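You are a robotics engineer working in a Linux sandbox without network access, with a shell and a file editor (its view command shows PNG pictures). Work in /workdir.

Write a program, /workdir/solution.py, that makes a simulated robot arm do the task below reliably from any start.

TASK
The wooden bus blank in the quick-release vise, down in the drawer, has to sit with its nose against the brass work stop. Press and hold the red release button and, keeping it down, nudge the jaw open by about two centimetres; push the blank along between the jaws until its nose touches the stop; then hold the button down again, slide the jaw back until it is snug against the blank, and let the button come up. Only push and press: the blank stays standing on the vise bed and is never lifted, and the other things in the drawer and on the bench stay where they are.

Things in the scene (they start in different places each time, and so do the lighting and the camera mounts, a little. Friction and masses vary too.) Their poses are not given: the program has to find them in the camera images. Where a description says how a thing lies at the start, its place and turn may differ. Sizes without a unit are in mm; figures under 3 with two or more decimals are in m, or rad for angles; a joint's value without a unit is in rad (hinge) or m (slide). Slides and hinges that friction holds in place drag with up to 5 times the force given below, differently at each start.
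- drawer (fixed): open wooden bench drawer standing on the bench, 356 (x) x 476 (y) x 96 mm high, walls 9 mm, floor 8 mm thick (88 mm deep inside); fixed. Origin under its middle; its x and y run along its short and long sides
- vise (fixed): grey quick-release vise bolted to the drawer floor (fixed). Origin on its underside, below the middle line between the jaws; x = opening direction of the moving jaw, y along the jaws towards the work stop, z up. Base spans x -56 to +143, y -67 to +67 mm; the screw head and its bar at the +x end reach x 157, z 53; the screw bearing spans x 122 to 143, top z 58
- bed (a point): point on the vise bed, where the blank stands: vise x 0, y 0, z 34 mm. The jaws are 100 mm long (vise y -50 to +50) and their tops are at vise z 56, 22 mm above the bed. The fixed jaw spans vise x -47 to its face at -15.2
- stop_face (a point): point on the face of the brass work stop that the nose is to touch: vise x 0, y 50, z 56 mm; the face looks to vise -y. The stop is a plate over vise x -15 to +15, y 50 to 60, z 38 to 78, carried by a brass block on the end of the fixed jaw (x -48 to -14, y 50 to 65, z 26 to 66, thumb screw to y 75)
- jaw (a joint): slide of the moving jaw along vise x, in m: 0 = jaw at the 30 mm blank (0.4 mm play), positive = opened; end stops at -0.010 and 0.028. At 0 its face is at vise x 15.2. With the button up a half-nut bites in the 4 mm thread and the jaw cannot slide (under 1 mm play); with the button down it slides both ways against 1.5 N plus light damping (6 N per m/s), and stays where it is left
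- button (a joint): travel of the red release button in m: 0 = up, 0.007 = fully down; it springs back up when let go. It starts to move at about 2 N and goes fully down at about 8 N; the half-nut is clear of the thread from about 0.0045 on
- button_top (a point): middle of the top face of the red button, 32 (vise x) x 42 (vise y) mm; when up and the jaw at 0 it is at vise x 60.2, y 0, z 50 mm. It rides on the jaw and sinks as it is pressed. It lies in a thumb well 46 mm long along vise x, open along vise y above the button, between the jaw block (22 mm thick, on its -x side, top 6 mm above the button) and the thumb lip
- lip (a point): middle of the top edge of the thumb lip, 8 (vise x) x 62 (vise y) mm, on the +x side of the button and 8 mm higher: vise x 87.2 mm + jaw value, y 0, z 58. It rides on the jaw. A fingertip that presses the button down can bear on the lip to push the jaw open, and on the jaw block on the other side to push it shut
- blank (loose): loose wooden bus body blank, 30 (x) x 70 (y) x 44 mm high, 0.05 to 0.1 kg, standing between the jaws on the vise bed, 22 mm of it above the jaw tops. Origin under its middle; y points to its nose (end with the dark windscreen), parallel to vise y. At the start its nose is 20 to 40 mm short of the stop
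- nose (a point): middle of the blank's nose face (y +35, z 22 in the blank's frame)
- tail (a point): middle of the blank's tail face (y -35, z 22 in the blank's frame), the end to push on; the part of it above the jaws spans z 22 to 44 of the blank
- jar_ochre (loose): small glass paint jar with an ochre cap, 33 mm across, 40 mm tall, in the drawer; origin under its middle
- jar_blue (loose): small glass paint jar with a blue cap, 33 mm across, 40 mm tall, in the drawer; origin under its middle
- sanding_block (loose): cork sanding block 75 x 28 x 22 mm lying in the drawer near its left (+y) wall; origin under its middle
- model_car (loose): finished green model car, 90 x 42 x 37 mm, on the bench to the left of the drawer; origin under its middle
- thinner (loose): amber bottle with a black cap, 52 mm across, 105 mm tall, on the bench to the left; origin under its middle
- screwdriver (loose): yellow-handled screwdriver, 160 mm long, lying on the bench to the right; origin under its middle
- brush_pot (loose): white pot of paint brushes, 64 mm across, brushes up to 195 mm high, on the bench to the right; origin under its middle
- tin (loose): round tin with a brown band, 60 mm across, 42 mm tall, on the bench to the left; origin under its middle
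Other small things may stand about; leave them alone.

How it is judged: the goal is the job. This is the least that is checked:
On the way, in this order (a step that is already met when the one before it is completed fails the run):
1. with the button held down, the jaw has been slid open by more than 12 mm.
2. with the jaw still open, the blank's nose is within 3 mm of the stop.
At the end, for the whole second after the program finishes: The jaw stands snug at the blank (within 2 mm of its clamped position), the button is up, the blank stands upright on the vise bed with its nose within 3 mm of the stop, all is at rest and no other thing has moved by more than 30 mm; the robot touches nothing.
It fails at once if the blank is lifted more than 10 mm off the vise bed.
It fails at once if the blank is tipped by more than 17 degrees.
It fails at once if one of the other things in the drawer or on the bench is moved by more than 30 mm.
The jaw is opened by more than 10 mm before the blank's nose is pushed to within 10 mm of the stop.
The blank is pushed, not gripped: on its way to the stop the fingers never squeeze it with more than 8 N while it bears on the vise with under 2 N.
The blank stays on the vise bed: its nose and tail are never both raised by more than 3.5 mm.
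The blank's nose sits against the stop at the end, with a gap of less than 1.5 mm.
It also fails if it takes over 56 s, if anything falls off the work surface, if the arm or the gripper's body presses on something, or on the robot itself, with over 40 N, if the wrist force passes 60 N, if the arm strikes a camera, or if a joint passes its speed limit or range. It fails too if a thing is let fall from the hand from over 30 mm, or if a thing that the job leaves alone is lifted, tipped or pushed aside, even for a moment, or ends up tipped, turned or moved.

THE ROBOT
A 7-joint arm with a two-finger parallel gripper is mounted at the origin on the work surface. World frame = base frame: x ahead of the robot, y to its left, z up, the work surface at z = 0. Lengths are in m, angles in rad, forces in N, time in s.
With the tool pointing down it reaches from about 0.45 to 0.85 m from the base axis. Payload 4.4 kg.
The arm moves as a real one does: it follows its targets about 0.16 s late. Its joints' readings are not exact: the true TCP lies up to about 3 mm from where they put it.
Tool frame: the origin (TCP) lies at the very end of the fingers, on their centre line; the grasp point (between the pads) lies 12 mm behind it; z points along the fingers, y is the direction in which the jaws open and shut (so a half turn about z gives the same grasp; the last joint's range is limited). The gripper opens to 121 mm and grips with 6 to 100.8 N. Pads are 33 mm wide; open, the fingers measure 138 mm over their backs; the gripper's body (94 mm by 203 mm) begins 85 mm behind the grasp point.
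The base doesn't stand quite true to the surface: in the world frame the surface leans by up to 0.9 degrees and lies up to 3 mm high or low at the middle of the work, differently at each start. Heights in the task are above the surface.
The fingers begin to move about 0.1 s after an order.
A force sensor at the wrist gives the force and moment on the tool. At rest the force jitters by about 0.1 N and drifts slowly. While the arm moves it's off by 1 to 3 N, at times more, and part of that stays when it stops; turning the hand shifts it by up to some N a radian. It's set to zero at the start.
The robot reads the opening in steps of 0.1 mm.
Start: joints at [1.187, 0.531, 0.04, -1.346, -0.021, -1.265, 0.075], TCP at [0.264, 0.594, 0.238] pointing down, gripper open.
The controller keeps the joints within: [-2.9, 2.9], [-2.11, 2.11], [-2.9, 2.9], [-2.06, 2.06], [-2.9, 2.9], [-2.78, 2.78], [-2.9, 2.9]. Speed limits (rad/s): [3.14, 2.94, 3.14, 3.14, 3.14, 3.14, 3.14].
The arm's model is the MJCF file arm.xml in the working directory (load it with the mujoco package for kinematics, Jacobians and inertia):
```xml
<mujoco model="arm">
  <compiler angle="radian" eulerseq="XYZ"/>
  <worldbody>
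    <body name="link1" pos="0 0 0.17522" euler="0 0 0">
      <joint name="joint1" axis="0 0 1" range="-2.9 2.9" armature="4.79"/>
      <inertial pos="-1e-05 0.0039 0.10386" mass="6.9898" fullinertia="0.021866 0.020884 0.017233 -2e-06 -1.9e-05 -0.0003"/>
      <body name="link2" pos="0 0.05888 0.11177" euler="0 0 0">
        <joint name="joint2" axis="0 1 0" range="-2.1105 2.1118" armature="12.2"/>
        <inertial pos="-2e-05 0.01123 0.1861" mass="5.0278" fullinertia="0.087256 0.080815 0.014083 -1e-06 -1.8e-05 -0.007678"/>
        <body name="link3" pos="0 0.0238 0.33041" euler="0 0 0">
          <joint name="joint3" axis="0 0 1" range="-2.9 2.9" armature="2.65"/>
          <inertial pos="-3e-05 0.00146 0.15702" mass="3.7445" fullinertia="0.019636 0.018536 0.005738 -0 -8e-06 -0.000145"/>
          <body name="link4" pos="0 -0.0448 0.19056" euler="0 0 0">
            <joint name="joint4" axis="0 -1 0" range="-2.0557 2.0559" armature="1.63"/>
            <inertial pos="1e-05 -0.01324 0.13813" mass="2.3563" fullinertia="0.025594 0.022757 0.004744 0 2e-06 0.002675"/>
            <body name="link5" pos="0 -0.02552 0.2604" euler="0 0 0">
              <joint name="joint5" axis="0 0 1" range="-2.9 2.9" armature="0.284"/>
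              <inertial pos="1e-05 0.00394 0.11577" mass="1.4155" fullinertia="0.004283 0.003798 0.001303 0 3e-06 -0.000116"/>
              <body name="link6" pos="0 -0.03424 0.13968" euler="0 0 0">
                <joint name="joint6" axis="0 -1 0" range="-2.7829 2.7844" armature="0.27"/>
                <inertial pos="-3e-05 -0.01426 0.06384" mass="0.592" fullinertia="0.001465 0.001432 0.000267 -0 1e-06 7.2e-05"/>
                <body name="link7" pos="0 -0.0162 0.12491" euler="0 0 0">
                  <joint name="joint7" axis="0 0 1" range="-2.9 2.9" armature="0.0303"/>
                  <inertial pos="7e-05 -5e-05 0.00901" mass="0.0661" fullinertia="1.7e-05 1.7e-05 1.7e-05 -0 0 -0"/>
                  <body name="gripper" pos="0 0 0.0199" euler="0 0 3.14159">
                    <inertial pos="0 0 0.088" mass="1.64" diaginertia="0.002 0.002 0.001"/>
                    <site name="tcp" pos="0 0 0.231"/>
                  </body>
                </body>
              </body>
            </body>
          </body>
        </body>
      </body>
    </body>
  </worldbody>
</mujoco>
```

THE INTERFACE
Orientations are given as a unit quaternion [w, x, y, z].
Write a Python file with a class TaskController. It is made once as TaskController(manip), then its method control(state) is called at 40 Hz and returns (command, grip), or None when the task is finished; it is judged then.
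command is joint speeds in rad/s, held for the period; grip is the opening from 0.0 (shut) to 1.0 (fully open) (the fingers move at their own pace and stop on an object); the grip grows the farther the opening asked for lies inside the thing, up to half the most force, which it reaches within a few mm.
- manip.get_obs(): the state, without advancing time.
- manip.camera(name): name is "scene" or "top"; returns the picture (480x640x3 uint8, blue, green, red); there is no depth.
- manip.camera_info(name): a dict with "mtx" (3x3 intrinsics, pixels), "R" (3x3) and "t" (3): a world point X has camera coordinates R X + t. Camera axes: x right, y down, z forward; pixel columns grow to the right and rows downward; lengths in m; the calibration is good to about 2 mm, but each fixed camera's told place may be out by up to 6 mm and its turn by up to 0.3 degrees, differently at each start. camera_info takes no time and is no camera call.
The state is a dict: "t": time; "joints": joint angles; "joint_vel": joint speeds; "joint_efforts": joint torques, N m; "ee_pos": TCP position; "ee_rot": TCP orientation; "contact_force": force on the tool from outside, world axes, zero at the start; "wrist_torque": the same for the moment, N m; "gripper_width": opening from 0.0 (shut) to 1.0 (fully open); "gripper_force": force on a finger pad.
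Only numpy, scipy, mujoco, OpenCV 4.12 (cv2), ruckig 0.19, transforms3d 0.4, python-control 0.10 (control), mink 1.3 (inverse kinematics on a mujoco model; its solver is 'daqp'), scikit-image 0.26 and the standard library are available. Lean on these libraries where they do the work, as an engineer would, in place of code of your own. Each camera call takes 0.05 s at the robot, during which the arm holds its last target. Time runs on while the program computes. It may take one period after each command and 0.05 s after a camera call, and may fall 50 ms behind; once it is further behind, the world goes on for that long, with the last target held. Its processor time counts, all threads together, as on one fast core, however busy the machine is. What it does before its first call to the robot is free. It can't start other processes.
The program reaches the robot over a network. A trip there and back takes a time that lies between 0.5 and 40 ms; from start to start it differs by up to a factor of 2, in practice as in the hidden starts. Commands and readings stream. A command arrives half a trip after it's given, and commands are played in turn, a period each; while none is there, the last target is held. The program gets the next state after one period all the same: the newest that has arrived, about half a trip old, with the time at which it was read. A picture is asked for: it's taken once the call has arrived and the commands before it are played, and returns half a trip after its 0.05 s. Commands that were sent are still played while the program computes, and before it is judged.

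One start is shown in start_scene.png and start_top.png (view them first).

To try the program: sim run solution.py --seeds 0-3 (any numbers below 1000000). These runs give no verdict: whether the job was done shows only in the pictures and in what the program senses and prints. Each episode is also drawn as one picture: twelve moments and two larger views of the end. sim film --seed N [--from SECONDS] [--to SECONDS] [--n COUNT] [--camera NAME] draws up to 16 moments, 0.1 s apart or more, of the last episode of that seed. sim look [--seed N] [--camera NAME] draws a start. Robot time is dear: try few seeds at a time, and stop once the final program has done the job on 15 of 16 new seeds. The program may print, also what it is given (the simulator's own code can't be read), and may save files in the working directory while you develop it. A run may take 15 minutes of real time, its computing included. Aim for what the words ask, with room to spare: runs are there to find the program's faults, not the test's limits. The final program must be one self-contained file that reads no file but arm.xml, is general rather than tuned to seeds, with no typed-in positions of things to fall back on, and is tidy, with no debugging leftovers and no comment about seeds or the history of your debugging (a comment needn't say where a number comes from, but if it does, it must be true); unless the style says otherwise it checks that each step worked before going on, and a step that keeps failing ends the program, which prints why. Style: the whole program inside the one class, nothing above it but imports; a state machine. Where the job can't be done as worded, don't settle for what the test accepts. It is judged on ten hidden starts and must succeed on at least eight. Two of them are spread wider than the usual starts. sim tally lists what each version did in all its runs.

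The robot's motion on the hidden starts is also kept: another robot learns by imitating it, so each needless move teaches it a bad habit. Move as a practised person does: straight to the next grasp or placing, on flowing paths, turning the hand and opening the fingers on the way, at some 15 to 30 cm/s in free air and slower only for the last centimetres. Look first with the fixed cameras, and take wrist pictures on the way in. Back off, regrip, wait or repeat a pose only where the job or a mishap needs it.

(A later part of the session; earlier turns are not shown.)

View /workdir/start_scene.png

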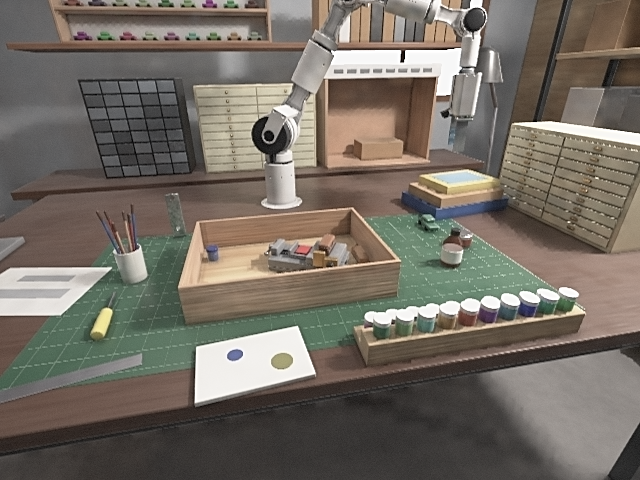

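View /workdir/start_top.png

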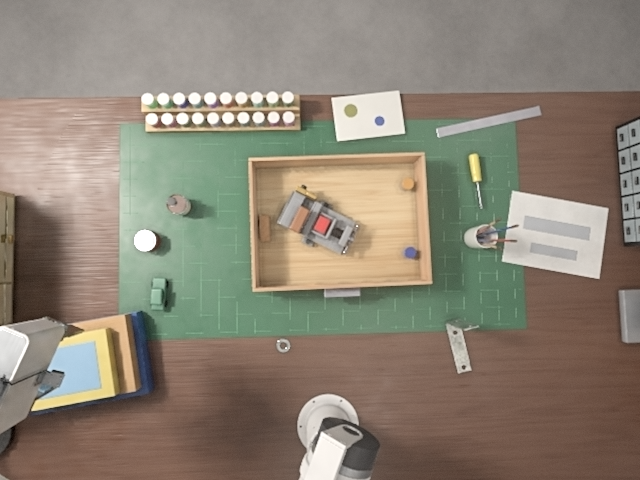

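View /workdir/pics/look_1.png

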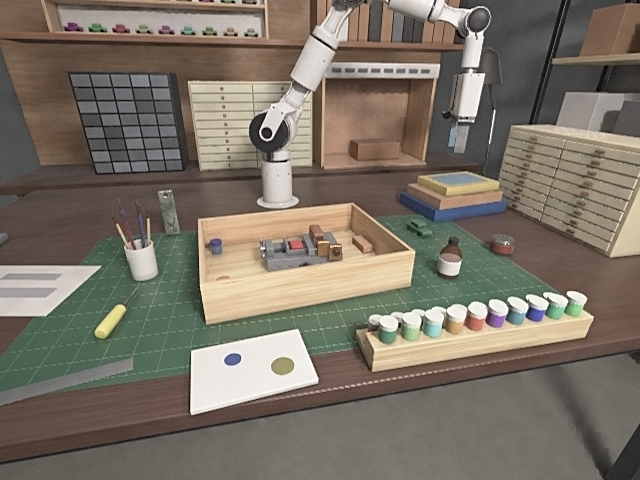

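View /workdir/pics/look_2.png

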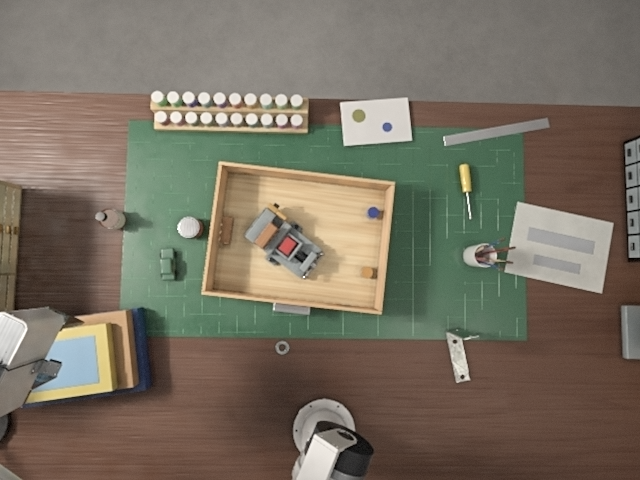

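```bash
cd /workdir; mkdir -p data; cat > capture.py <<'E'
import numpy as np, pickle, time, os
class TaskController:
    def __init__(s, m):
        s.m=m
    def control(s, st):
        d={'st':st}
        for c in ('top','scene'):
            d[c]=s.m.camera(c); d[c+'_info']=s.m.camera_info(c)
        n=len(os.listdir('data'))
        pickle.dump(d,open(f'data/cap_{time.time():.3f}_{n}.pkl','wb'))
        print(st, d['top_info'], d['scene_info'])
        return None
E
time sim run capture.py --seeds 0-1; ls data pics
```

```text
seed 0: ran (1.4 s)
  peaks (forces smoothed over 0.04 s; joint_speed as a share of its limit): {'wrist_N': 0.07, 'joint_speed': 0.0}
  printed:
    {'t': 0.0, 'joints': array([ 1.18728886,  0.53120227,  0.04039564, -1.34582473, -0.02126733,
           -1.26504065,  0.0754273 ]), 'joint_vel': array([-1.94911279e-03, -1.02170784e-03, -1.67148163e-03, -9.92914167e-05,
            3.38634727e-04,  2.92069762e-03,  5.59774270e-04]), 'joint_efforts': array([-1.18491718e-01, -5.00727576e+01, -2.21740468e+00,  1.81454053e+01,
           -1.05702931e+00, -2.74689239e-02,  3.94051524e-03]), 'ee_pos': array([0.26362016, 0.59412424, 0.23846237]), 'ee_rot': array([-5.50590104e-05,  8.38348558e-01,  5.45134558e-01, -7.50695998e-05]), 'contact_force': array([0., 0., 0.]), 'wrist_torque': array([-0.00199069, -0.00128765, -0.00299431]), 'gripper_force': 0.0, 'gripper_width': 1.000462351387054} {'mtx': array([[428.09867637,   0.        , 320.05427165],
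           [  0.        , 428.09867637, 236.13567551],
           [  0.        ,   0.        ,   1.        ]]), 'R': array([[-0.00735509, -0.9999539 , -0.00617229],
           [-0.99754522,  0.00776694, -0.06959311],
           [ 0.06963784,  0.00564528, -0.99755637]]), 't': array([0.02254863, 0.54290629, 1.17427269])} {'mtx': array([[337.19407187,   0.        , 313.64326729],
           [  0.        , 337.19407187, 241.05543202],
           [  0.        ,   0.        ,   1.        ]]), 'R': array([[ 0.16824221,  0.98564561,  0.01404566],
           [ 0.45846234, -0.06562625, -0.88628747],
           [-0.87264359,  0.15555038, -0.4629225 ]]), 't': array([-0.12168163, -0.1810228 ,  1.39589793])}
seed 1: ran (1.4 s)
  peaks (forces smoothed over 0.04 s; joint_speed as a share of its limit): {'wrist_N': 0.04, 'joint_speed': 0.0}
  printed:
    {'t': 0.0, 'joints': array([ 1.18731947,  0.53121778,  0.04037503, -1.34649916, -0.02125702,
           -1.26500431,  0.07539267]), 'joint_vel': array([-0.00172315, -0.0002017 ,  0.00210658,  0.00170424,  0.00123873,
            0.00136781,  0.00095152]), 'joint_efforts': array([-5.78560340e-01, -4.95216501e+01, -2.31963919e+00,  1.68158289e+01,
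           -1.09080934e+00,  2.57478639e-02,  3.73408762e-03]), 'ee_pos': array([0.26349415, 0.59382717, 0.23819555]), 'ee_rot': array([ 1.41579346e-04,  8.38332674e-01,  5.45158871e-01, -3.36266364e-04]), 'contact_force': array([0., 0., 0.]), 'wrist_torque': array([ 0.00295481, -0.00676048,  0.00200016]), 'gripper_force': 0.0, 'gripper_width': 1.000462351387054} {'mtx': array([[428.09867637,   0.        , 320.05427165],
           [  0.        , 428.09867637, 236.13567551],
           [  0.        ,   0.        ,   1.        ]]), 'R': array([[-2.01631096e-02, -9.99795961e-01, -1.21897657e-03],
           [-9.97523534e-01,  2.01994208e-02, -6.73704926e-02],
           [ 6.73813690e-02, -1.42440803e-04, -9.97727283e-01]]), 't': array([0.04409519, 0.53837841, 1.19507924])} {'mtx': array([[337.19407187,   0.        , 313.64326729],
           [  0.        , 337.19407187, 241.05543202],
           [  0.        ,   0.        ,   1.        ]]), 'R': array([[ 0.20252317,  0.97926182,  0.00553609],
           [ 0.41461356, -0.08062281, -0.90641908],
           [-0.88717527,  0.18586621, -0.42234322]]), 't': array([-0.14828856, -0.16458941,  1.38807606])}
2 run
data:
cap_1799224301.300_0.pkl
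cap_1799224301.872_1.pkl

pics:
look_1.png
look_2.png

real	0m2.229s
user	0m0.008s
sys	0m0.015s
```

```bash
cd /workdir; sed -i '/print(st/d' capture.py; sim run capture.py --seeds 2-23 | tail -3; python -c "
import cv2,numpy as np,pickle,glob
fs=sorted(glob.glob('data/cap*'));print(len(fs))
T=[];S=[]
for f in fs:
    d=pickle.load(open(f,'rb'))
    T.append(cv2.resize(d['top'][135:335,190:460],None,fx=1.2,fy=1.2));S.append(cv2.resize(d['scene'][190:310,200:400],None,fx=1.6,fy=1.6))
g=lambda L:np.vstack([np.hstack(L[i:i+6]) for i in range(0,24,6)])
cv2.imwrite('/tmp/t.png',g(T));cv2.imwrite('/tmp/s.png',g(S))"
```

View /tmp/t.png

View /tmp/s.png

```text
seed 23: ran (1.4 s)
  peaks (forces smoothed over 0.04 s; joint_speed as a share of its limit): {'wrist_N': 0.02, 'joint_speed': 0.0}
22 run
24
```

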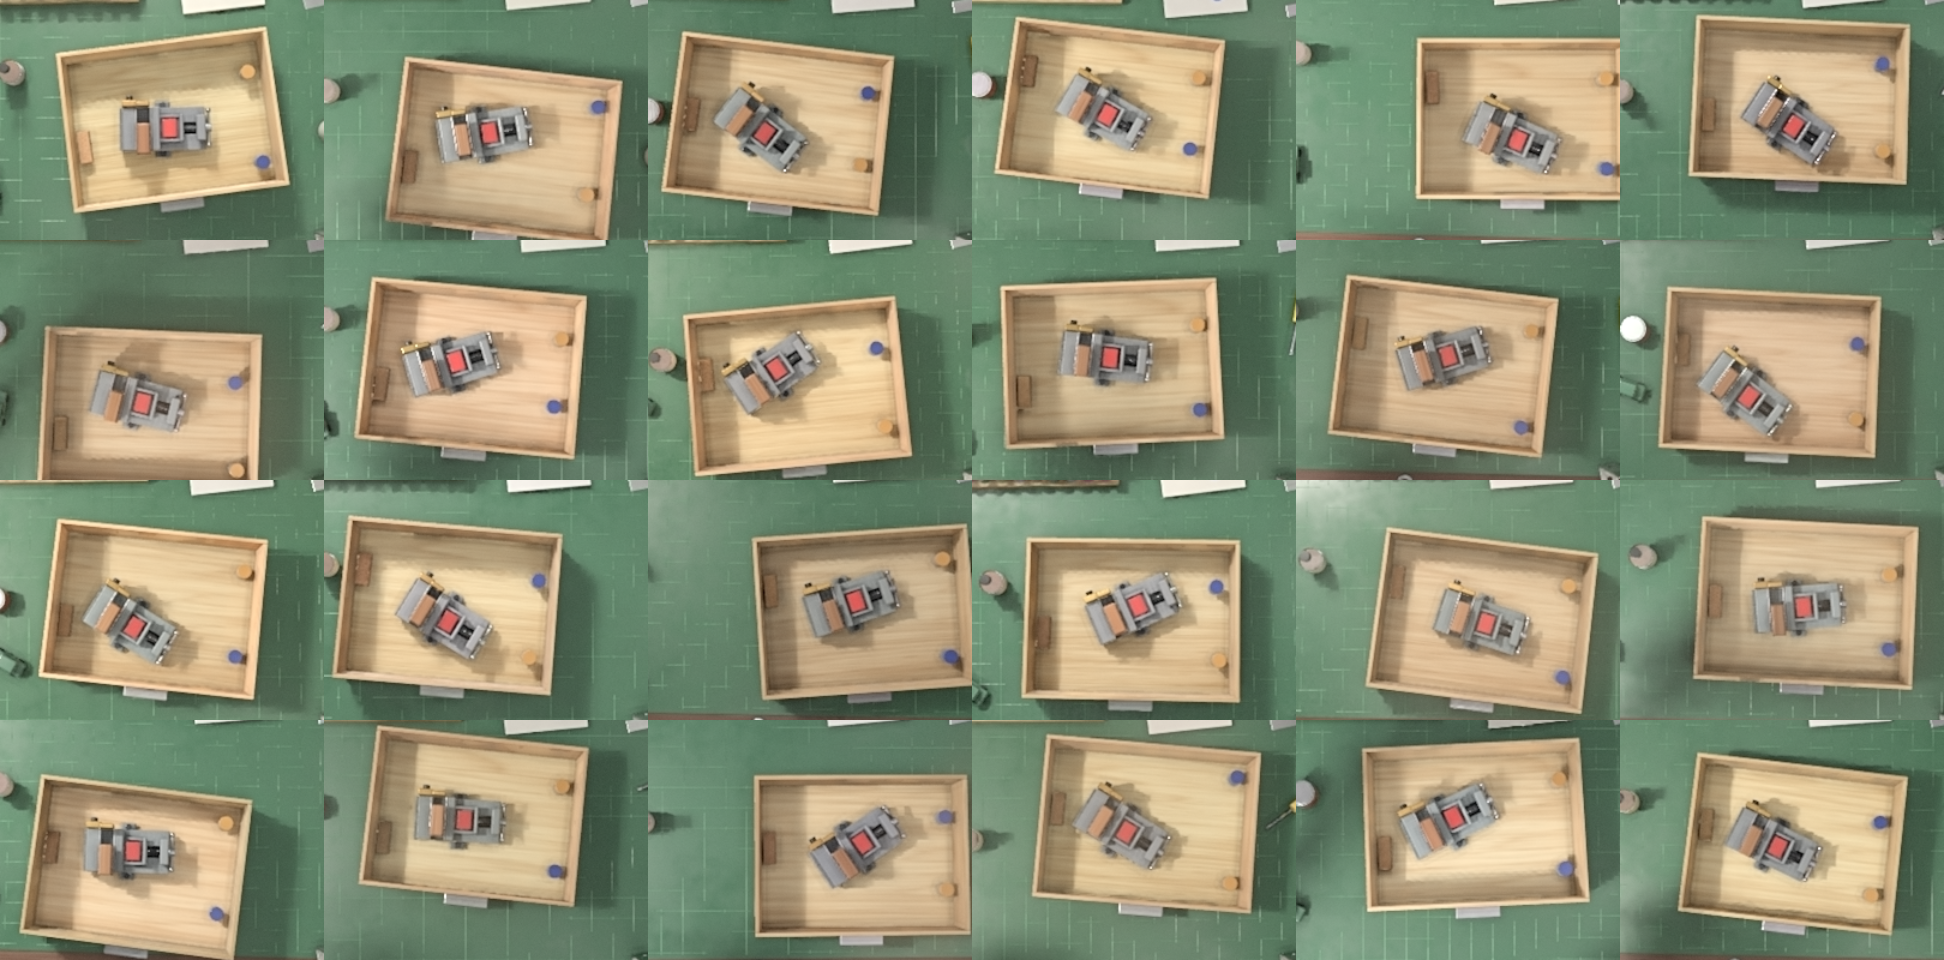

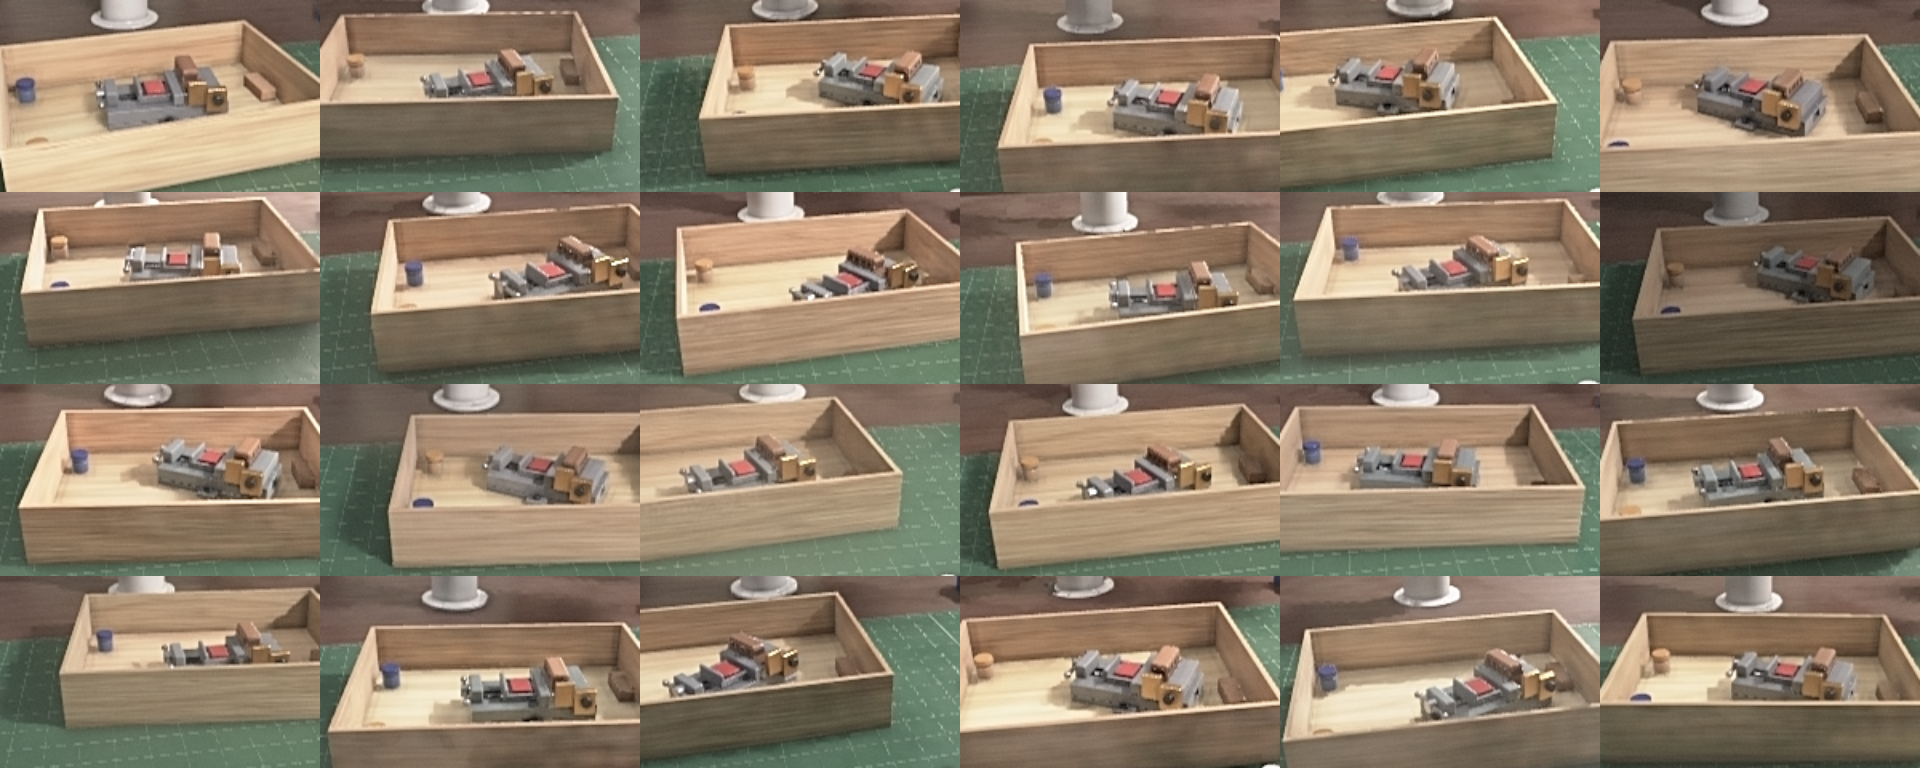

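```bash
cd /workdir; cat > /tmp/v0.py <<'E'
import cv2,numpy as np,pickle,glob
from scipy.optimize import minimize
fs=sorted(glob.glob('/workdir/data/cap*'))
D=[pickle.load(open(f,'rb')) for f in fs]
def proj(ci,X):
    p=(X@ci['R'].T+ci['t'])@ci['mtx'].T; return p[...,:2]/p[...,2:]
def back(ci,uv,z):
    c=-ci['R'].T@ci['t']; d=ci['R'].T@np.linalg.solve(ci['mtx'],[*uv,1]); return c+d*(z-c[2])/d[2]
def rect(im,ci,o,yaw,z,xs,ys):
    X,Y=np.meshgrid(xs,ys);c,s=np.cos(yaw),np.sin(yaw)
    P=np.stack([o[0]+c*X-s*Y,o[1]+s*X+c*Y,X*0+z],-1);uv=proj(ci,P).astype(np.float32)
    return cv2.remap(im,uv[...,0],uv[...,1],cv2.INTER_CUBIC)
def red(im):
    f=im.astype(np.float32)+8;b,g,r=f[...,0],f[...,1],f[...,2]
    return (r-2*g+b)/(r+g+b)
if __name__=='__main__':
  acc=[];R=[]
  for d in D:
    out=[]
    for cam in('top','scene'):
        r=red(d[cam]);n,l,st,ce=cv2.connectedComponentsWithStats((r>.15).astype(np.uint8))
        c=[(st[i,4],back(d[cam+'_info'],ce[i],.058),r[l==i].mean()) for i in range(1,n) if st[i,4]>20]
        c=[x for x in c if .35<x[1][0]<.72 and abs(x[1][1])<.2]
        out.append(max(c,key=lambda x:x[0]))
    print([(a,np.round(b[:2]*1000,1),round(float(c),2)) for a,b,c in out],np.round((out[0][1]-out[1][1])[:2]*1000,1))
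    o=out[0][1];xs=np.arange(-130,120,.5)/1000;ys=np.arange(90,-90,-.5)/1000
    X,Y=np.meshgrid(xs,ys);M=(X>-.107)&(X<.083)&(abs(Y)<.045)
    def sc(y):
        im=rect(d['top'],d['top_info'],o,y,.058,xs,ys).astype(float)+5
        sat=(im[...,2]-im[...,0])/im.sum(-1);return np.clip(sat,0,.08)[M].mean()
    y=min(np.radians(np.arange(-140,-40,1.)),key=sc)
    im=rect(d['top'],d['top_info'],o,y,.058,xs,ys).astype(np.float32);acc.append(im);R.append([o,y])
  for it in range(2):
    ref=np.mean(acc,0);acc=[]
    for d,r in zip(D,R):
        def sc(y):
            im=rect(d['top'],d['top_info'],r[0],y,.058,xs,ys).astype(np.float32);return -np.corrcoef((im[...,2]-im[...,0]).ravel(),(ref[...,2]-ref[...,0]).ravel())[0,1]
        r[1]=min(r[1]+np.radians(np.arange(-6,6,.25)),key=sc);acc.append(rect(d['top'],d['top_info'],r[0],r[1],.058,xs,ys).astype(np.float32))
  print(np.degrees([r[1] for r in R]).round(1));pickle.dump(R,open('/tmp/R.pkl','wb'))
  im=cv2.resize(np.mean(acc,0),None,fx=3,fy=3).clip(0,255).astype(np.uint8)
  for x in range(-60,180,20):
    u=int((x-60.2+130)*6);cv2.line(im,(u,0),(u,30),(0,0,0));cv2.putText(im,str(x),(u+2,45),0,.5,(0,0,0))
  for y in range(-80,90,10):
    v=int((90-y)*6);cv2.line(im,(0,v),(30,v),(0,0,0));cv2.putText(im,str(y),(32,v+4),0,.5,(0,0,0))
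  cv2.imwrite('/tmp/avg.png',im)
E
python /tmp/v0.py
```

View /tmp/avg.png

```text
[(np.int32(208), array([522.4,   3.5]), 0.22), (np.int32(97), array([544.1,  -9.3]), 0.19)] [-21.8  12.7]
[(np.int32(233), array([ 5.159e+02, -3.000e-01]), 0.23), (np.int32(73), array([498. ,  -2.5]), 0.18)] [17.9  2.1]
[(np.int32(216), array([515. , 109.6]), 0.22), (np.int32(54), array([519.2, 108. ]), 0.19)] [-4.2  1.7]
[(np.int32(223), array([558.9,  86.6]), 0.22), (np.int32(80), array([553.6,  88.9]), 0.19)] [ 5.4 -2.3]
[(np.int32(213), array([ 480.1, -104.8]), 0.21), (np.int32(69), array([ 500.6, -101.7]), 0.2)] [-20.5  -3.1]
[(np.int32(228), array([516.2, -16.5]), 0.24), (np.int32(87), array([527.3, -21.5]), 0.21)] [-11.1   5. ]
[(np.int32(164), array([449.6,  47.5]), 0.2), (np.int32(48), array([454.1,  47.5]), 0.17)] [-4.5 -0. ]
[(np.int32(237), array([532.5,  96.4]), 0.24), (np.int32(53), array([532.9, 104.3]), 0.18)] [-0.4 -7.8]
[(np.int32(212), array([531.8,  92.4]), 0.21), (np.int32(61), array([524.7,  96.6]), 0.18)] [ 7.1 -4.2]
[(np.int32(242), array([545. ,  53.6]), 0.24), (np.int32(62), array([566.5,  51.2]), 0.18)] [-21.5   2.5]
[(np.int32(170), array([528.3,  24.6]), 0.19), (np.int32(47), array([536.4,  30.4]), 0.17)] [-8.1 -5.9]
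[(np.int32(176), array([456.9,  95.1]), 0.21), (np.int32(51), array([460.3,  92. ]), 0.19)] [-3.4  3.1]
[(np.int32(196), array([478.2,  91.6]), 0.21), (np.int32(67), array([495.8,  85.8]), 0.19)] [-17.6   5.8]
[(np.int32(227), array([492.1,  95.6]), 0.23), (np.int32(59), array([513.9,  89.9]), 0.17)] [-21.7   5.6]
[(np.int32(241), array([518.4, -92.7]), 0.24), (np.int32(61), array([527.4, -97.5]), 0.17)] [-9.   4.8]
[(np.int32(202), array([538.7,  15.7]), 0.21), (np.int32(78), array([554.2,  27.1]), 0.18)] [-15.5 -11.4]
[(np.int32(144), array([478.3, -33.8]), 0.19), (np.int32(81), array([497.7, -38. ]), 0.2)] [-19.3   4.3]
[(np.int32(177), array([511.7, -13.4]), 0.2), (np.int32(76), array([530.2, -20.8]), 0.2)] [-18.5   7.4]
[(np.int32(205), array([494.1,  94.7]), 0.2), (np.int32(42), array([510.7,  94.3]), 0.17)] [-16.6   0.4]
[(np.int32(153), array([597.2,  55.2]), 0.2), (np.int32(85), array([593.9,  52.2]), 0.22)] [3.3 3. ]
[(np.int32(226), array([ 521.4, -123.5]), 0.22), (np.int32(85), array([ 522.9, -116.9]), 0.2)] [-1.5 -6.6]
[(np.int32(143), array([575.4,  19.8]), 0.19), (np.int32(91), array([568.5,  13. ]), 0.2)] [6.9 6.8]
[(np.int32(229), array([588.6,  36. ]), 0.23), (np.int32(43), array([591.9,  40.5]), 0.17)] [-3.4 -4.5]
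[(np.int32(220), array([511. ,  21.7]), 0.22), (np.int32(74), array([509.5,  29.3]), 0.19)] [ 1.5 -7.6]
[ -90.2  -82.  -126.  -118.5 -112.2 -125.7 -102.8  -73.2  -58.   -95.5
  -73.2 -127.3 -121.  -122.   -70.   -68.5 -107.5  -84.   -91.2  -94.8
  -55.8 -122.8  -65.5 -115. ]
```

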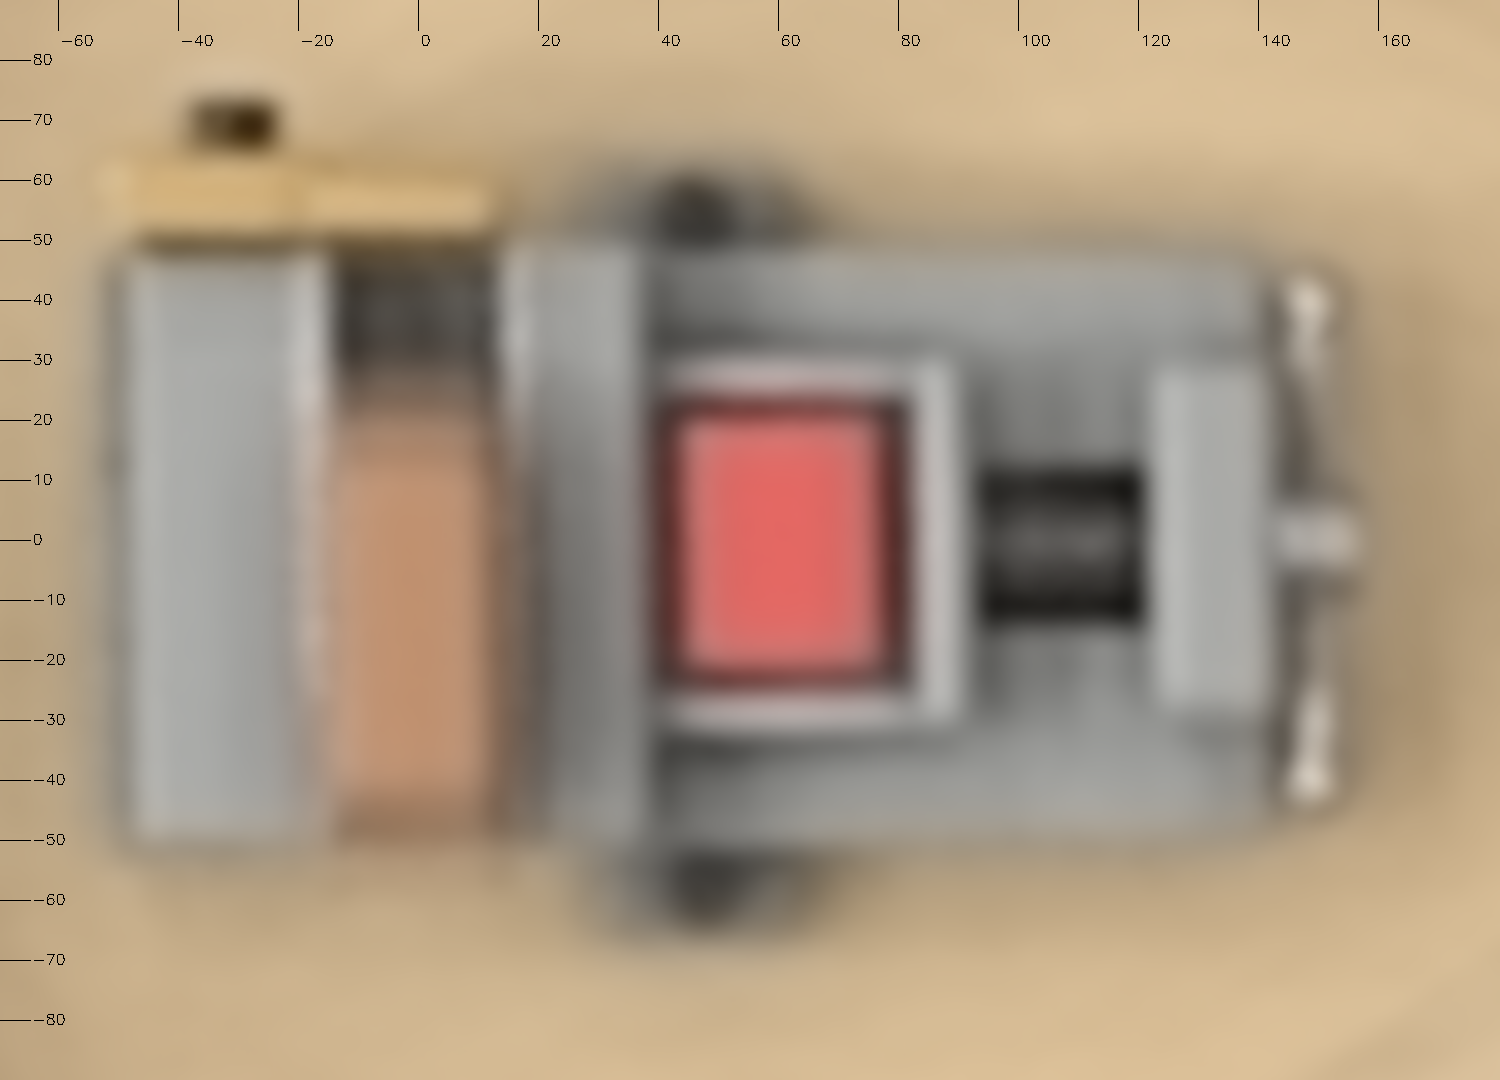

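```bash
cd /workdir; cat > /tmp/v1.py <<'E'
import sys;sys.path.insert(0,'/tmp')
from v0 import *
R=pickle.load(open('/tmp/R.pkl','rb'))
xs=np.arange(-130,120,.5)/1000;zs=np.arange(90,0,-.5)/1000
X,Z=np.meshgrid(xs,zs);acc=[]
for d,(o,yaw) in zip(D,R):
    ci=d['scene_info'];r=red(d['scene']);n,l,st,ce=cv2.connectedComponentsWithStats((r>.13).astype(np.uint8))
    i=min([i for i in range(1,n) if st[i,4]>20],key=lambda i:np.linalg.norm(back(ci,ce[i],.058)-o))
    o=back(ci,ce[i],.057);c,s=np.cos(yaw),np.sin(yaw);Y=.031
    P=np.stack([o[0]+c*X-s*Y,o[1]+s*X+c*Y,Z+.008],-1);uv=proj(ci,P).astype(np.float32)
    if -105<np.degrees(yaw)<-80: acc.append(cv2.remap(d['scene'],uv[...,0],uv[...,1],cv2.INTER_CUBIC))
im=cv2.resize(np.mean(acc,0),None,fx=3,fy=3).astype(np.uint8)
for z in range(10,90,10):
    v=int((90-z)*6);cv2.line(im,(0,v),(1500,v),(0,255,0));cv2.putText(im,str(z),(32,v-2),0,.5,(0,0,0))
B=[]
for d in D[:6]:
    t=rect(d['top'],d['top_info'],[0,0],0,.0,np.arange(-125,125)/1e3,np.arange(125,-125,-1)/1e3)
    s=rect(d['scene'],d['scene_info'],[0,0],0,.0,np.arange(-125,125)/1e3,np.arange(125,-125,-1)/1e3)
    B.append(np.vstack([t,s]))
cv2.imwrite('/tmp/avg.png',np.vstack([im,np.hstack(B)]))
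E
python /tmp/v1.py
```

View /tmp/avg.png

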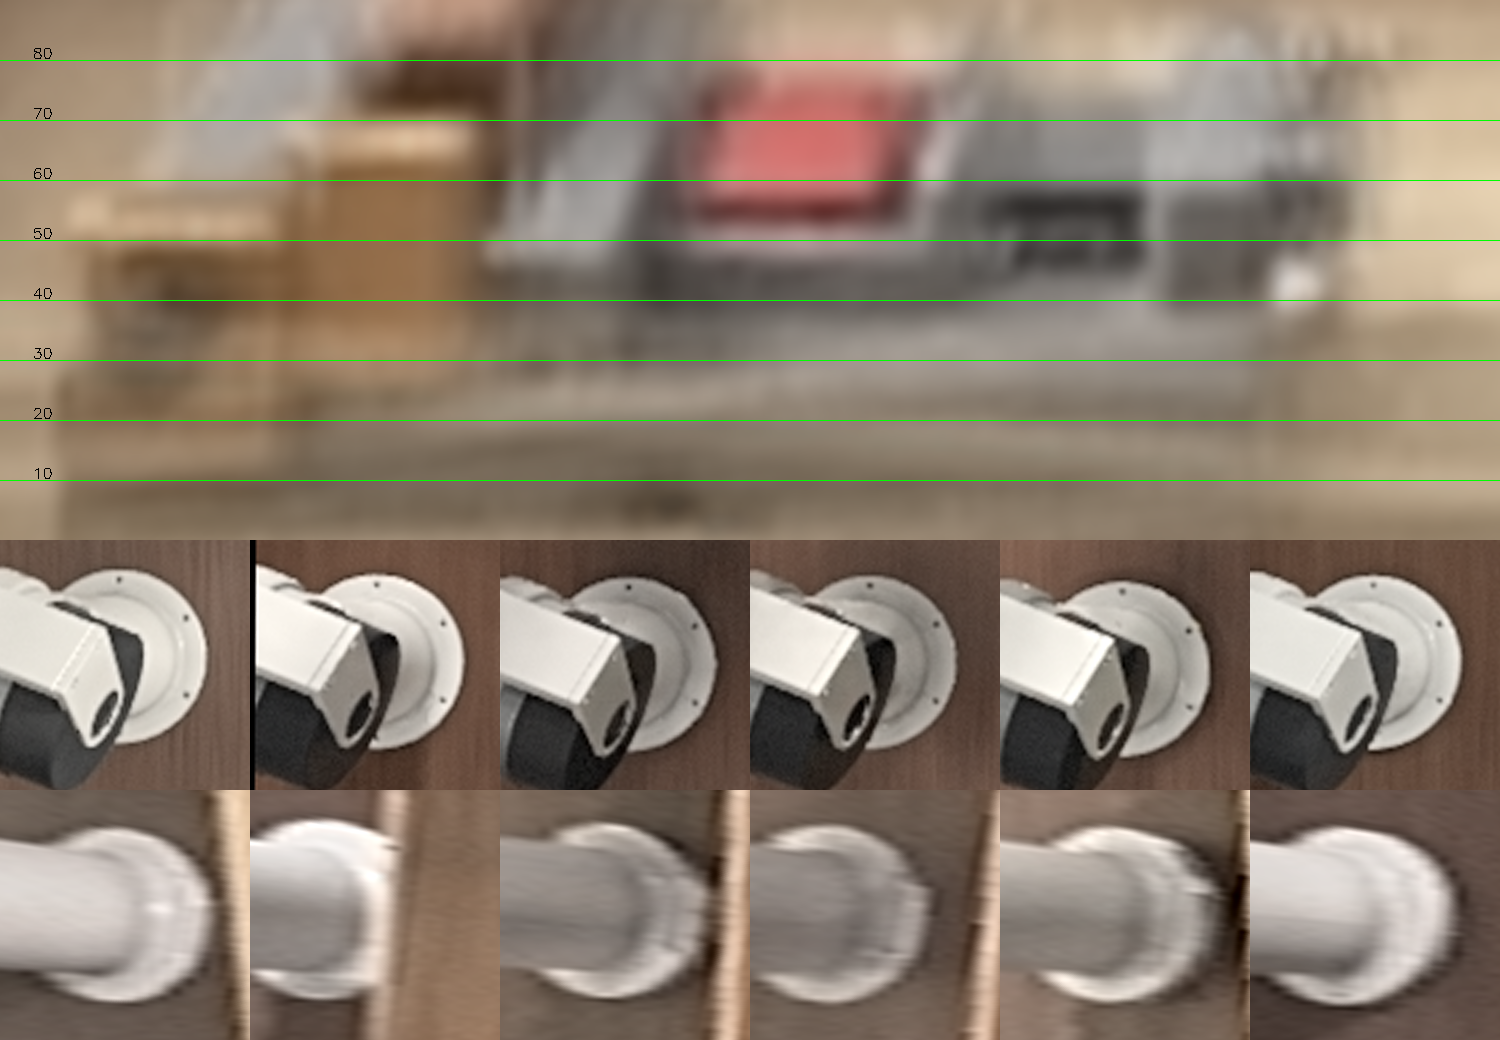

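```bash
cd /workdir; cat > /tmp/v2.py <<'E'
import sys,time;sys.path.insert(0,'/tmp')
from v0 import *
from scipy.optimize import least_squares
from scipy.ndimage import map_coordinates
FLOOR=.008
def rays(ci,uv):
    c=-ci['R'].T@ci['t'];d=np.c_[uv,np.ones(len(uv))]@np.linalg.inv(ci['mtx']).T@ci['R'];return c,d/d[:,2:]
def patches(gap,jaw=0):
    return np.array([(-54,143,-50,50,28),(28,66,-65,65,8),(-15,15,-50,50,34),(91,122,-13,13,42),(37,91,-31,31,46),(37,83,-25,25,46),(44.2,76.2,-21,21,50),
     (-47,-15,-50,50,56),(15,37,-50,50,56),(83.2,91.2,-31,31,58),(122,143,-30,30,58),(-48,-14,50,65,66),(-15,15,50,60,78),(-15,15,-20-gap,50-gap,76)])/1e3
def resid(p,c,d,col,full=False):
    P=patches(p[3]*1e3);co,s=np.cos(p[2]),np.sin(p[2]);Rm=np.array([[co,-s],[s,co]])
    c2=(c[:2]-p[:2])@Rm+[.0602,0];d2=d[:,:2]@Rm;h=(P[:,4:]+FLOOR-c[2])
    x=c2[0]+h*d2[:,0];y=c2[1]+h*d2[:,1];w=.004
    a=np.clip(np.minimum(x-P[:,0:1],P[:,1:2]-x)/w+.5,0,1)*np.clip(np.minimum(y-P[:,2:3],P[:,3:4]-y)/w+.5,0,1)
    a=np.vstack([np.ones(len(d)),a]);keep=np.cumprod(1-a[::-1],0)[::-1];a[:-1]*=keep[1:]
    k=np.linalg.solve(a@a.T+1e-3*np.eye(len(a)),a@col);m=a.T@k
    return m if full else (m-col).ravel()
def fit(im,ci):
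    r=red(im);n,l,st,ce=cv2.connectedComponentsWithStats((r>.13).astype(np.uint8))
    lab=cv2.cvtColor(im,cv2.COLOR_BGR2LAB).astype(float)*[.4,1,1]
    vv,uu=np.mgrid[:480,:640];best=[]
    for i in range(1,n):
        if not 90<st[i,4]<400: continue
        o=back(ci,ce[i],.058);m=np.hypot(uu-ce[i,0],vv-ce[i,1])<46
        m2=m&(uu%2==0)&(vv%2==0);c,d=rays(ci,np.c_[uu[m2],vv[m2]]);col=lab[m2]
        for y in np.radians(np.arange(-180,180,8)):
            p=np.array([*o[:2],y,.03]);best.append((np.mean(resid(p,c,d,col)**2)/col.var(0).mean(),p,m))
    best.sort(key=lambda b:b[0]);e,p,m=best[0];alt=min(b[0] for b in best if abs(b[1][2]-p[2])>.5)
    c,d=rays(ci,np.c_[uu[m],vv[m]]);co,s=np.cos(p[2]),np.sin(p[2])
    xy=((c+d*(.058-c[2]))[:,:2]-p[:2])@np.array([[co,-s],[s,co]])+[.0602,0]
    k=(xy[:,0]>-.06)&(xy[:,0]<.145)&(abs(xy[:,1])<.072)
    col=lab[m][k];d=d[k]
    s=least_squares(resid,p,args=(c,d,col),x_scale=[.001,.001,.01,.002],loss='soft_l1',f_scale=6,xtol=1e-4,ftol=1e-4,max_nfev=20)
    return s.x,e,alt,np.mean(s.fun**2)/col.var(0).mean(),len(best)//45
def flange(im,ci,z=.008):
    g=cv2.GaussianBlur(im.min(2).astype(np.float32),(0,0),.6);o=np.zeros(2)
    an=np.radians(np.arange(-85,115,3));u=np.c_[np.cos(an),np.sin(an)];rr=np.arange(.068,.11,.0005)
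    for it in range(2):
        P=o+rr[None,:,None]*u[:,None];uv=proj(ci,np.dstack([P,np.full(P.shape[:2],z)]))
        pr=map_coordinates(g,[uv[...,1],uv[...,0]],order=1);e=rr[2:-2][np.argmax(pr[:,:-4]-pr[:,4:],1)]
        pts=o+e[:,None]*u
        s=least_squares(lambda p:np.linalg.norm(pts-p[:2],axis=1)-p[2],[*o,.087],loss='cauchy',f_scale=.001);o=s.x[:2]
    return s.x,np.median(abs(s.fun))
def flange_scene(im,ci):
    g=cv2.GaussianBlur(im.min(2).astype(np.float32),(0,0),.6);c=-ci['R'].T@ci['t'];f=c[:2]/np.linalg.norm(c[:2]);n=np.array([-f[1],f[0],0])
    out=[]
    for sg in(1,-1):
        rr=np.arange(.065,.11,.0005);E=[]
        for z in np.arange(-.012,.02,.002):
            uv=proj(ci,sg*rr[:,None]*n+[0,0,z]);pr=map_coordinates(g,[uv[:,1],uv[:,0]],order=1);dd=pr[:-6]-pr[6:];E.append((rr[3:-3][np.argmax(dd)],dd.max()))
        E=np.array(E);out.append(E[E[:,1]>.6*E[:,1].max(),0].max())
    return (out[0]-out[1])/2,(out[0]+out[1])/2
if __name__=='__main__':
  R=pickle.load(open('/tmp/R.pkl','rb'));T=[];O=[]
  for d,r in zip(D,R):
    t=time.time();p,e,alt,e2,nc=fit(d['top'],d['top_info']);t=time.time()-t;f,fe=flange(d['top'],d['top_info']);fs_=flange_scene(d['scene'],d['scene_info'])
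    ci=d['scene_info'];rd=red(d['scene']);n,l,st,ce=cv2.connectedComponentsWithStats((rd>.1).astype(np.uint8))
    i=min([i for i in range(1,n) if st[i,4]>20],key=lambda i:np.linalg.norm(back(ci,ce[i],.058)[:2]-p[:2]));b=back(ci,ce[i],.057)
    c=-ci['R'].T@ci['t'];v=(c-b)[:2];v/=np.linalg.norm(v);nn=np.array([-v[1],v[0]])
    O.append([(b[:2]-p[:2])@nn,(b[:2]-p[:2]+f[:2])@nn,(b[:2]-p[:2]+f[:2])@nn-fs_[0]*.75,(b[:2]-p[:2])@v,(b[:2]-p[:2]+f[:2])@v])
    print(np.round((p[:2]-r[0][:2])*1e3,1),'yaw %.1f d %.1f gap %.1f  e %.2f alt %.2f e2 %.2f n %d t %.2f'%(np.degrees(p[2]),np.degrees(p[2]-r[1]),p[3]*1e3,e,alt,e2,nc,t),np.round(f*1e3,1),round(fe*1e3,2),np.round(np.array(fs_)*1e3,1),np.round(np.array(O[-1])*1e3,1))
    im=rect(d['top'],d['top_info'],p[:2],p[2],.064,np.arange(-120,100,.7)/1e3,np.arange(80,-80,-.7)/1e3)
    for q in patches(p[3]*1e3)[[6,7,8,10,13]]*1e3: cv2.rectangle(im,(int((q[0]+59.8)/.7),int((80-q[2])/.7)),(int((q[1]+59.8)/.7),int((80-q[3])/.7)),(0,255,0))
    T.append(im)
  print(np.mean(O,0)*1e3,np.std(O,0)*1e3)
  cv2.imwrite('/tmp/t.png',np.vstack([np.hstack(T[i:i+6]) for i in range(0,24,6)]))
E
OMP_NUM_THREADS=1 python /tmp/v2.py
```

View /tmp/t.png

```text
[-0.   0.3] yaw -90.5 d -0.2 gap 39.5  e 0.36 alt 0.58 e2 0.29 n 1 t 0.15 [-2.9  9.2 86.4] 0.34 [ 0.  86.5] [-9.  -0.3 -0.3 20.2 16. ]
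[ 0.  -0.4] yaw -81.3 d 0.7 gap 22.1  e 0.34 alt 0.53 e2 0.26 n 1 t 0.07 [ 3.9  3.8 86.7] 0.41 [ 2.  86.5] [ -2.5   1.7   0.2 -22.3 -19. ]
[0.7 0.7] yaw -126.0 d 0.0 gap 28.9  e 0.35 alt 0.53 e2 0.27 n 1 t 0.06 [ 5.8  1.3 86.5] 0.48 [ 2.8 85.8] [-1.   1.7 -0.3  0.2  5.5]
[-0.3  0.4] yaw -118.5 d 0.0 gap 31.4  e 0.33 alt 0.47 e2 0.26 n 1 t 0.07 [-2.9  3.4 86. ] 0.39 [-0.5 85.5] [ -0.4   2.3   2.6  -7.9 -11.4]
[0.5 0.1] yaw -112.8 d -0.5 gap 40.4  e 0.34 alt 0.52 e2 0.28 n 1 t 0.07 [ 0.2 -3.2 86.5] 0.41 [ 0.5 85.5] [ 3.4  0.2 -0.2 13.9 14.2]
[1.5 0.1] yaw -125.0 d 0.8 gap 21.6  e 0.32 alt 0.47 e2 0.25 n 1 t 0.06 [ 1.6  3.8 86.1] 0.45 [-4.8 86.8] [-4.2 -0.3  3.3  5.6  6.7]
[-0.4 -0.4] yaw -103.1 d -0.4 gap 39.4  e 0.42 alt 0.56 e2 0.30 n 1 t 0.07 [-2.8 -3.6 86.5] 0.42 [-4.5 82.5] [-0.8 -4.9 -1.5  1.2 -0.8]
[0.5 0.8] yaw -71.8 d 1.5 gap 32.4  e 0.34 alt 0.51 e2 0.28 n 1 t 0.07 [ 0.5 -2.9 86.2] 0.27 [ 4.  87.5] [ 9.9  7.3  4.3 -9.4 -8.1]
[ 0.1 -1.8] yaw -58.0 d 0.0 gap 30.6  e 0.40 alt 0.61 e2 0.30 n 1 t 0.06 [ 8.1  4.7 86. ] 0.32 [ 2.3 86.8] [  3.7  10.2   8.5 -11.1  -4.3]
[0.2 0.3] yaw -95.0 d 0.5 gap 32.1  e 0.29 alt 0.49 e2 0.23 n 1 t 0.07 [ 0.1 -0.4 86.5] 0.39 [ 2.  86.5] [ 3.   2.6  1.1 18.1 18.3]
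[0.5 1.2] yaw -72.0 d 1.2 gap 21.0  e 0.32 alt 0.46 e2 0.26 n 1 t 0.07 [ 0.1  2.4 86.5] 0.38 [ 5.5 84.5] [ 7.6 10.   5.9  1.2  0.9]
[1.  0.9] yaw -127.3 d -0.0 gap 21.0  e 0.38 alt 0.52 e2 0.26 n 1 t 0.07 [ 4.2  3.5 86.3] 0.47 [ 1.3 84.3] [-4.   0.3 -0.6 -1.4  2. ]
[-0.7  0.3] yaw -121.5 d -0.5 gap 29.7  e 0.38 alt 0.56 e2 0.28 n 1 t 0.06 [-5.9 -1.1 86. ] 0.5 [-7.5 86. ] [-2.3 -4.6  1.  15.7 10.1]
[0.6 1. ] yaw -121.3 d 0.7 gap 23.0  e 0.32 alt 0.47 e2 0.26 n 1 t 0.06 [ 3.4  5.8 86. ] 0.36 [ 2.8 85.3] [-2.6  3.8  1.7 18.5 20.5]
[-0. -1.] yaw -70.4 d -0.4 gap 28.8  e 0.37 alt 0.55 e2 0.27 n 1 t 0.05 [-2.4  3.7 86.6] 0.37 [-0.3 85.3] [-1.9  1.7  1.9  4.9  2.4]
[-0.4 -0.5] yaw -68.4 d 0.1 gap 24.1  e 0.42 alt 0.64 e2 0.31 n 1 t 0.05 [-2.8 -3.1 86.4] 0.32 [ 5. 86.] [15.  11.4  7.7 10.4  8.1]
[-0.8  0.6] yaw -107.0 d 0.5 gap 20.1  e 0.33 alt 0.50 e2 0.27 n 1 t 0.05 [-0.6  2.7 86.6] 0.37 [ 2. 84.] [-2.3  0.3 -1.2 17.1 16.3]
[0.4 0.8] yaw -84.2 d -0.2 gap 40.7  e 0.30 alt 0.52 e2 0.23 n 1 t 0.05 [-6.2  6.5 86.3] 0.28 [-2.8 87.3] [-5.2  0.5  2.6 16.1  9.2]
[0.2 0.8] yaw -90.7 d 0.6 gap 38.0  e 0.38 alt 0.58 e2 0.28 n 1 t 0.06 [ 3.6  3.8 86.4] 0.27 [ 7. 85.] [ 2.2  6.8  1.5 12.1 14.7]
[0.6 2.5] yaw -93.5 d 1.3 gap 23.6  e 0.30 alt 0.44 e2 0.23 n 1 t 0.06 [ 6.5  3.9 85.9] 0.32 [ 1.5 86. ] [-5.   0.2 -0.9 -7.  -1.5]
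[-0.8 -1.2] yaw -56.6 d -0.9 gap 30.2  e 0.29 alt 0.46 e2 0.22 n 1 t 0.06 [-2.5 -4.9 86.7] 0.48 [-0.5 85.5] [ 9.   4.1  4.5  0.6 -1.9]
[-0.3 -0. ] yaw -123.0 d -0.2 gap 29.8  e 0.34 alt 0.52 e2 0.29 n 1 t 0.05 [ 3.8  7.3 86.4] 0.47 [ 5.5 79. ] [-7.6  0.2 -3.9 -9.4 -7. ]
[ 0.2 -0.1] yaw -65.5 d 0.0 gap 32.6  e 0.30 alt 0.48 e2 0.26 n 1 t 0.06 [-3.  -0.  86.7] 0.26 [ 3.3 85.8] [ 7.1  6.6  4.1  2.7 -0.2]
[-0.5 -0.1] yaw -115.5 d -0.5 gap 33.1  e 0.27 alt 0.48 e2 0.27 n 1 t 0.05 [ 0.  -0.6 86.2] 0.29 [ 4.3 87.3] [ 7.1  6.5  3.3 -4.2 -4.1]
[0.80699181 2.84871065 1.88777315 3.57838784 3.60360908] [ 5.9208433   4.19697928  2.91207968 11.19738148  9.92514788]
```

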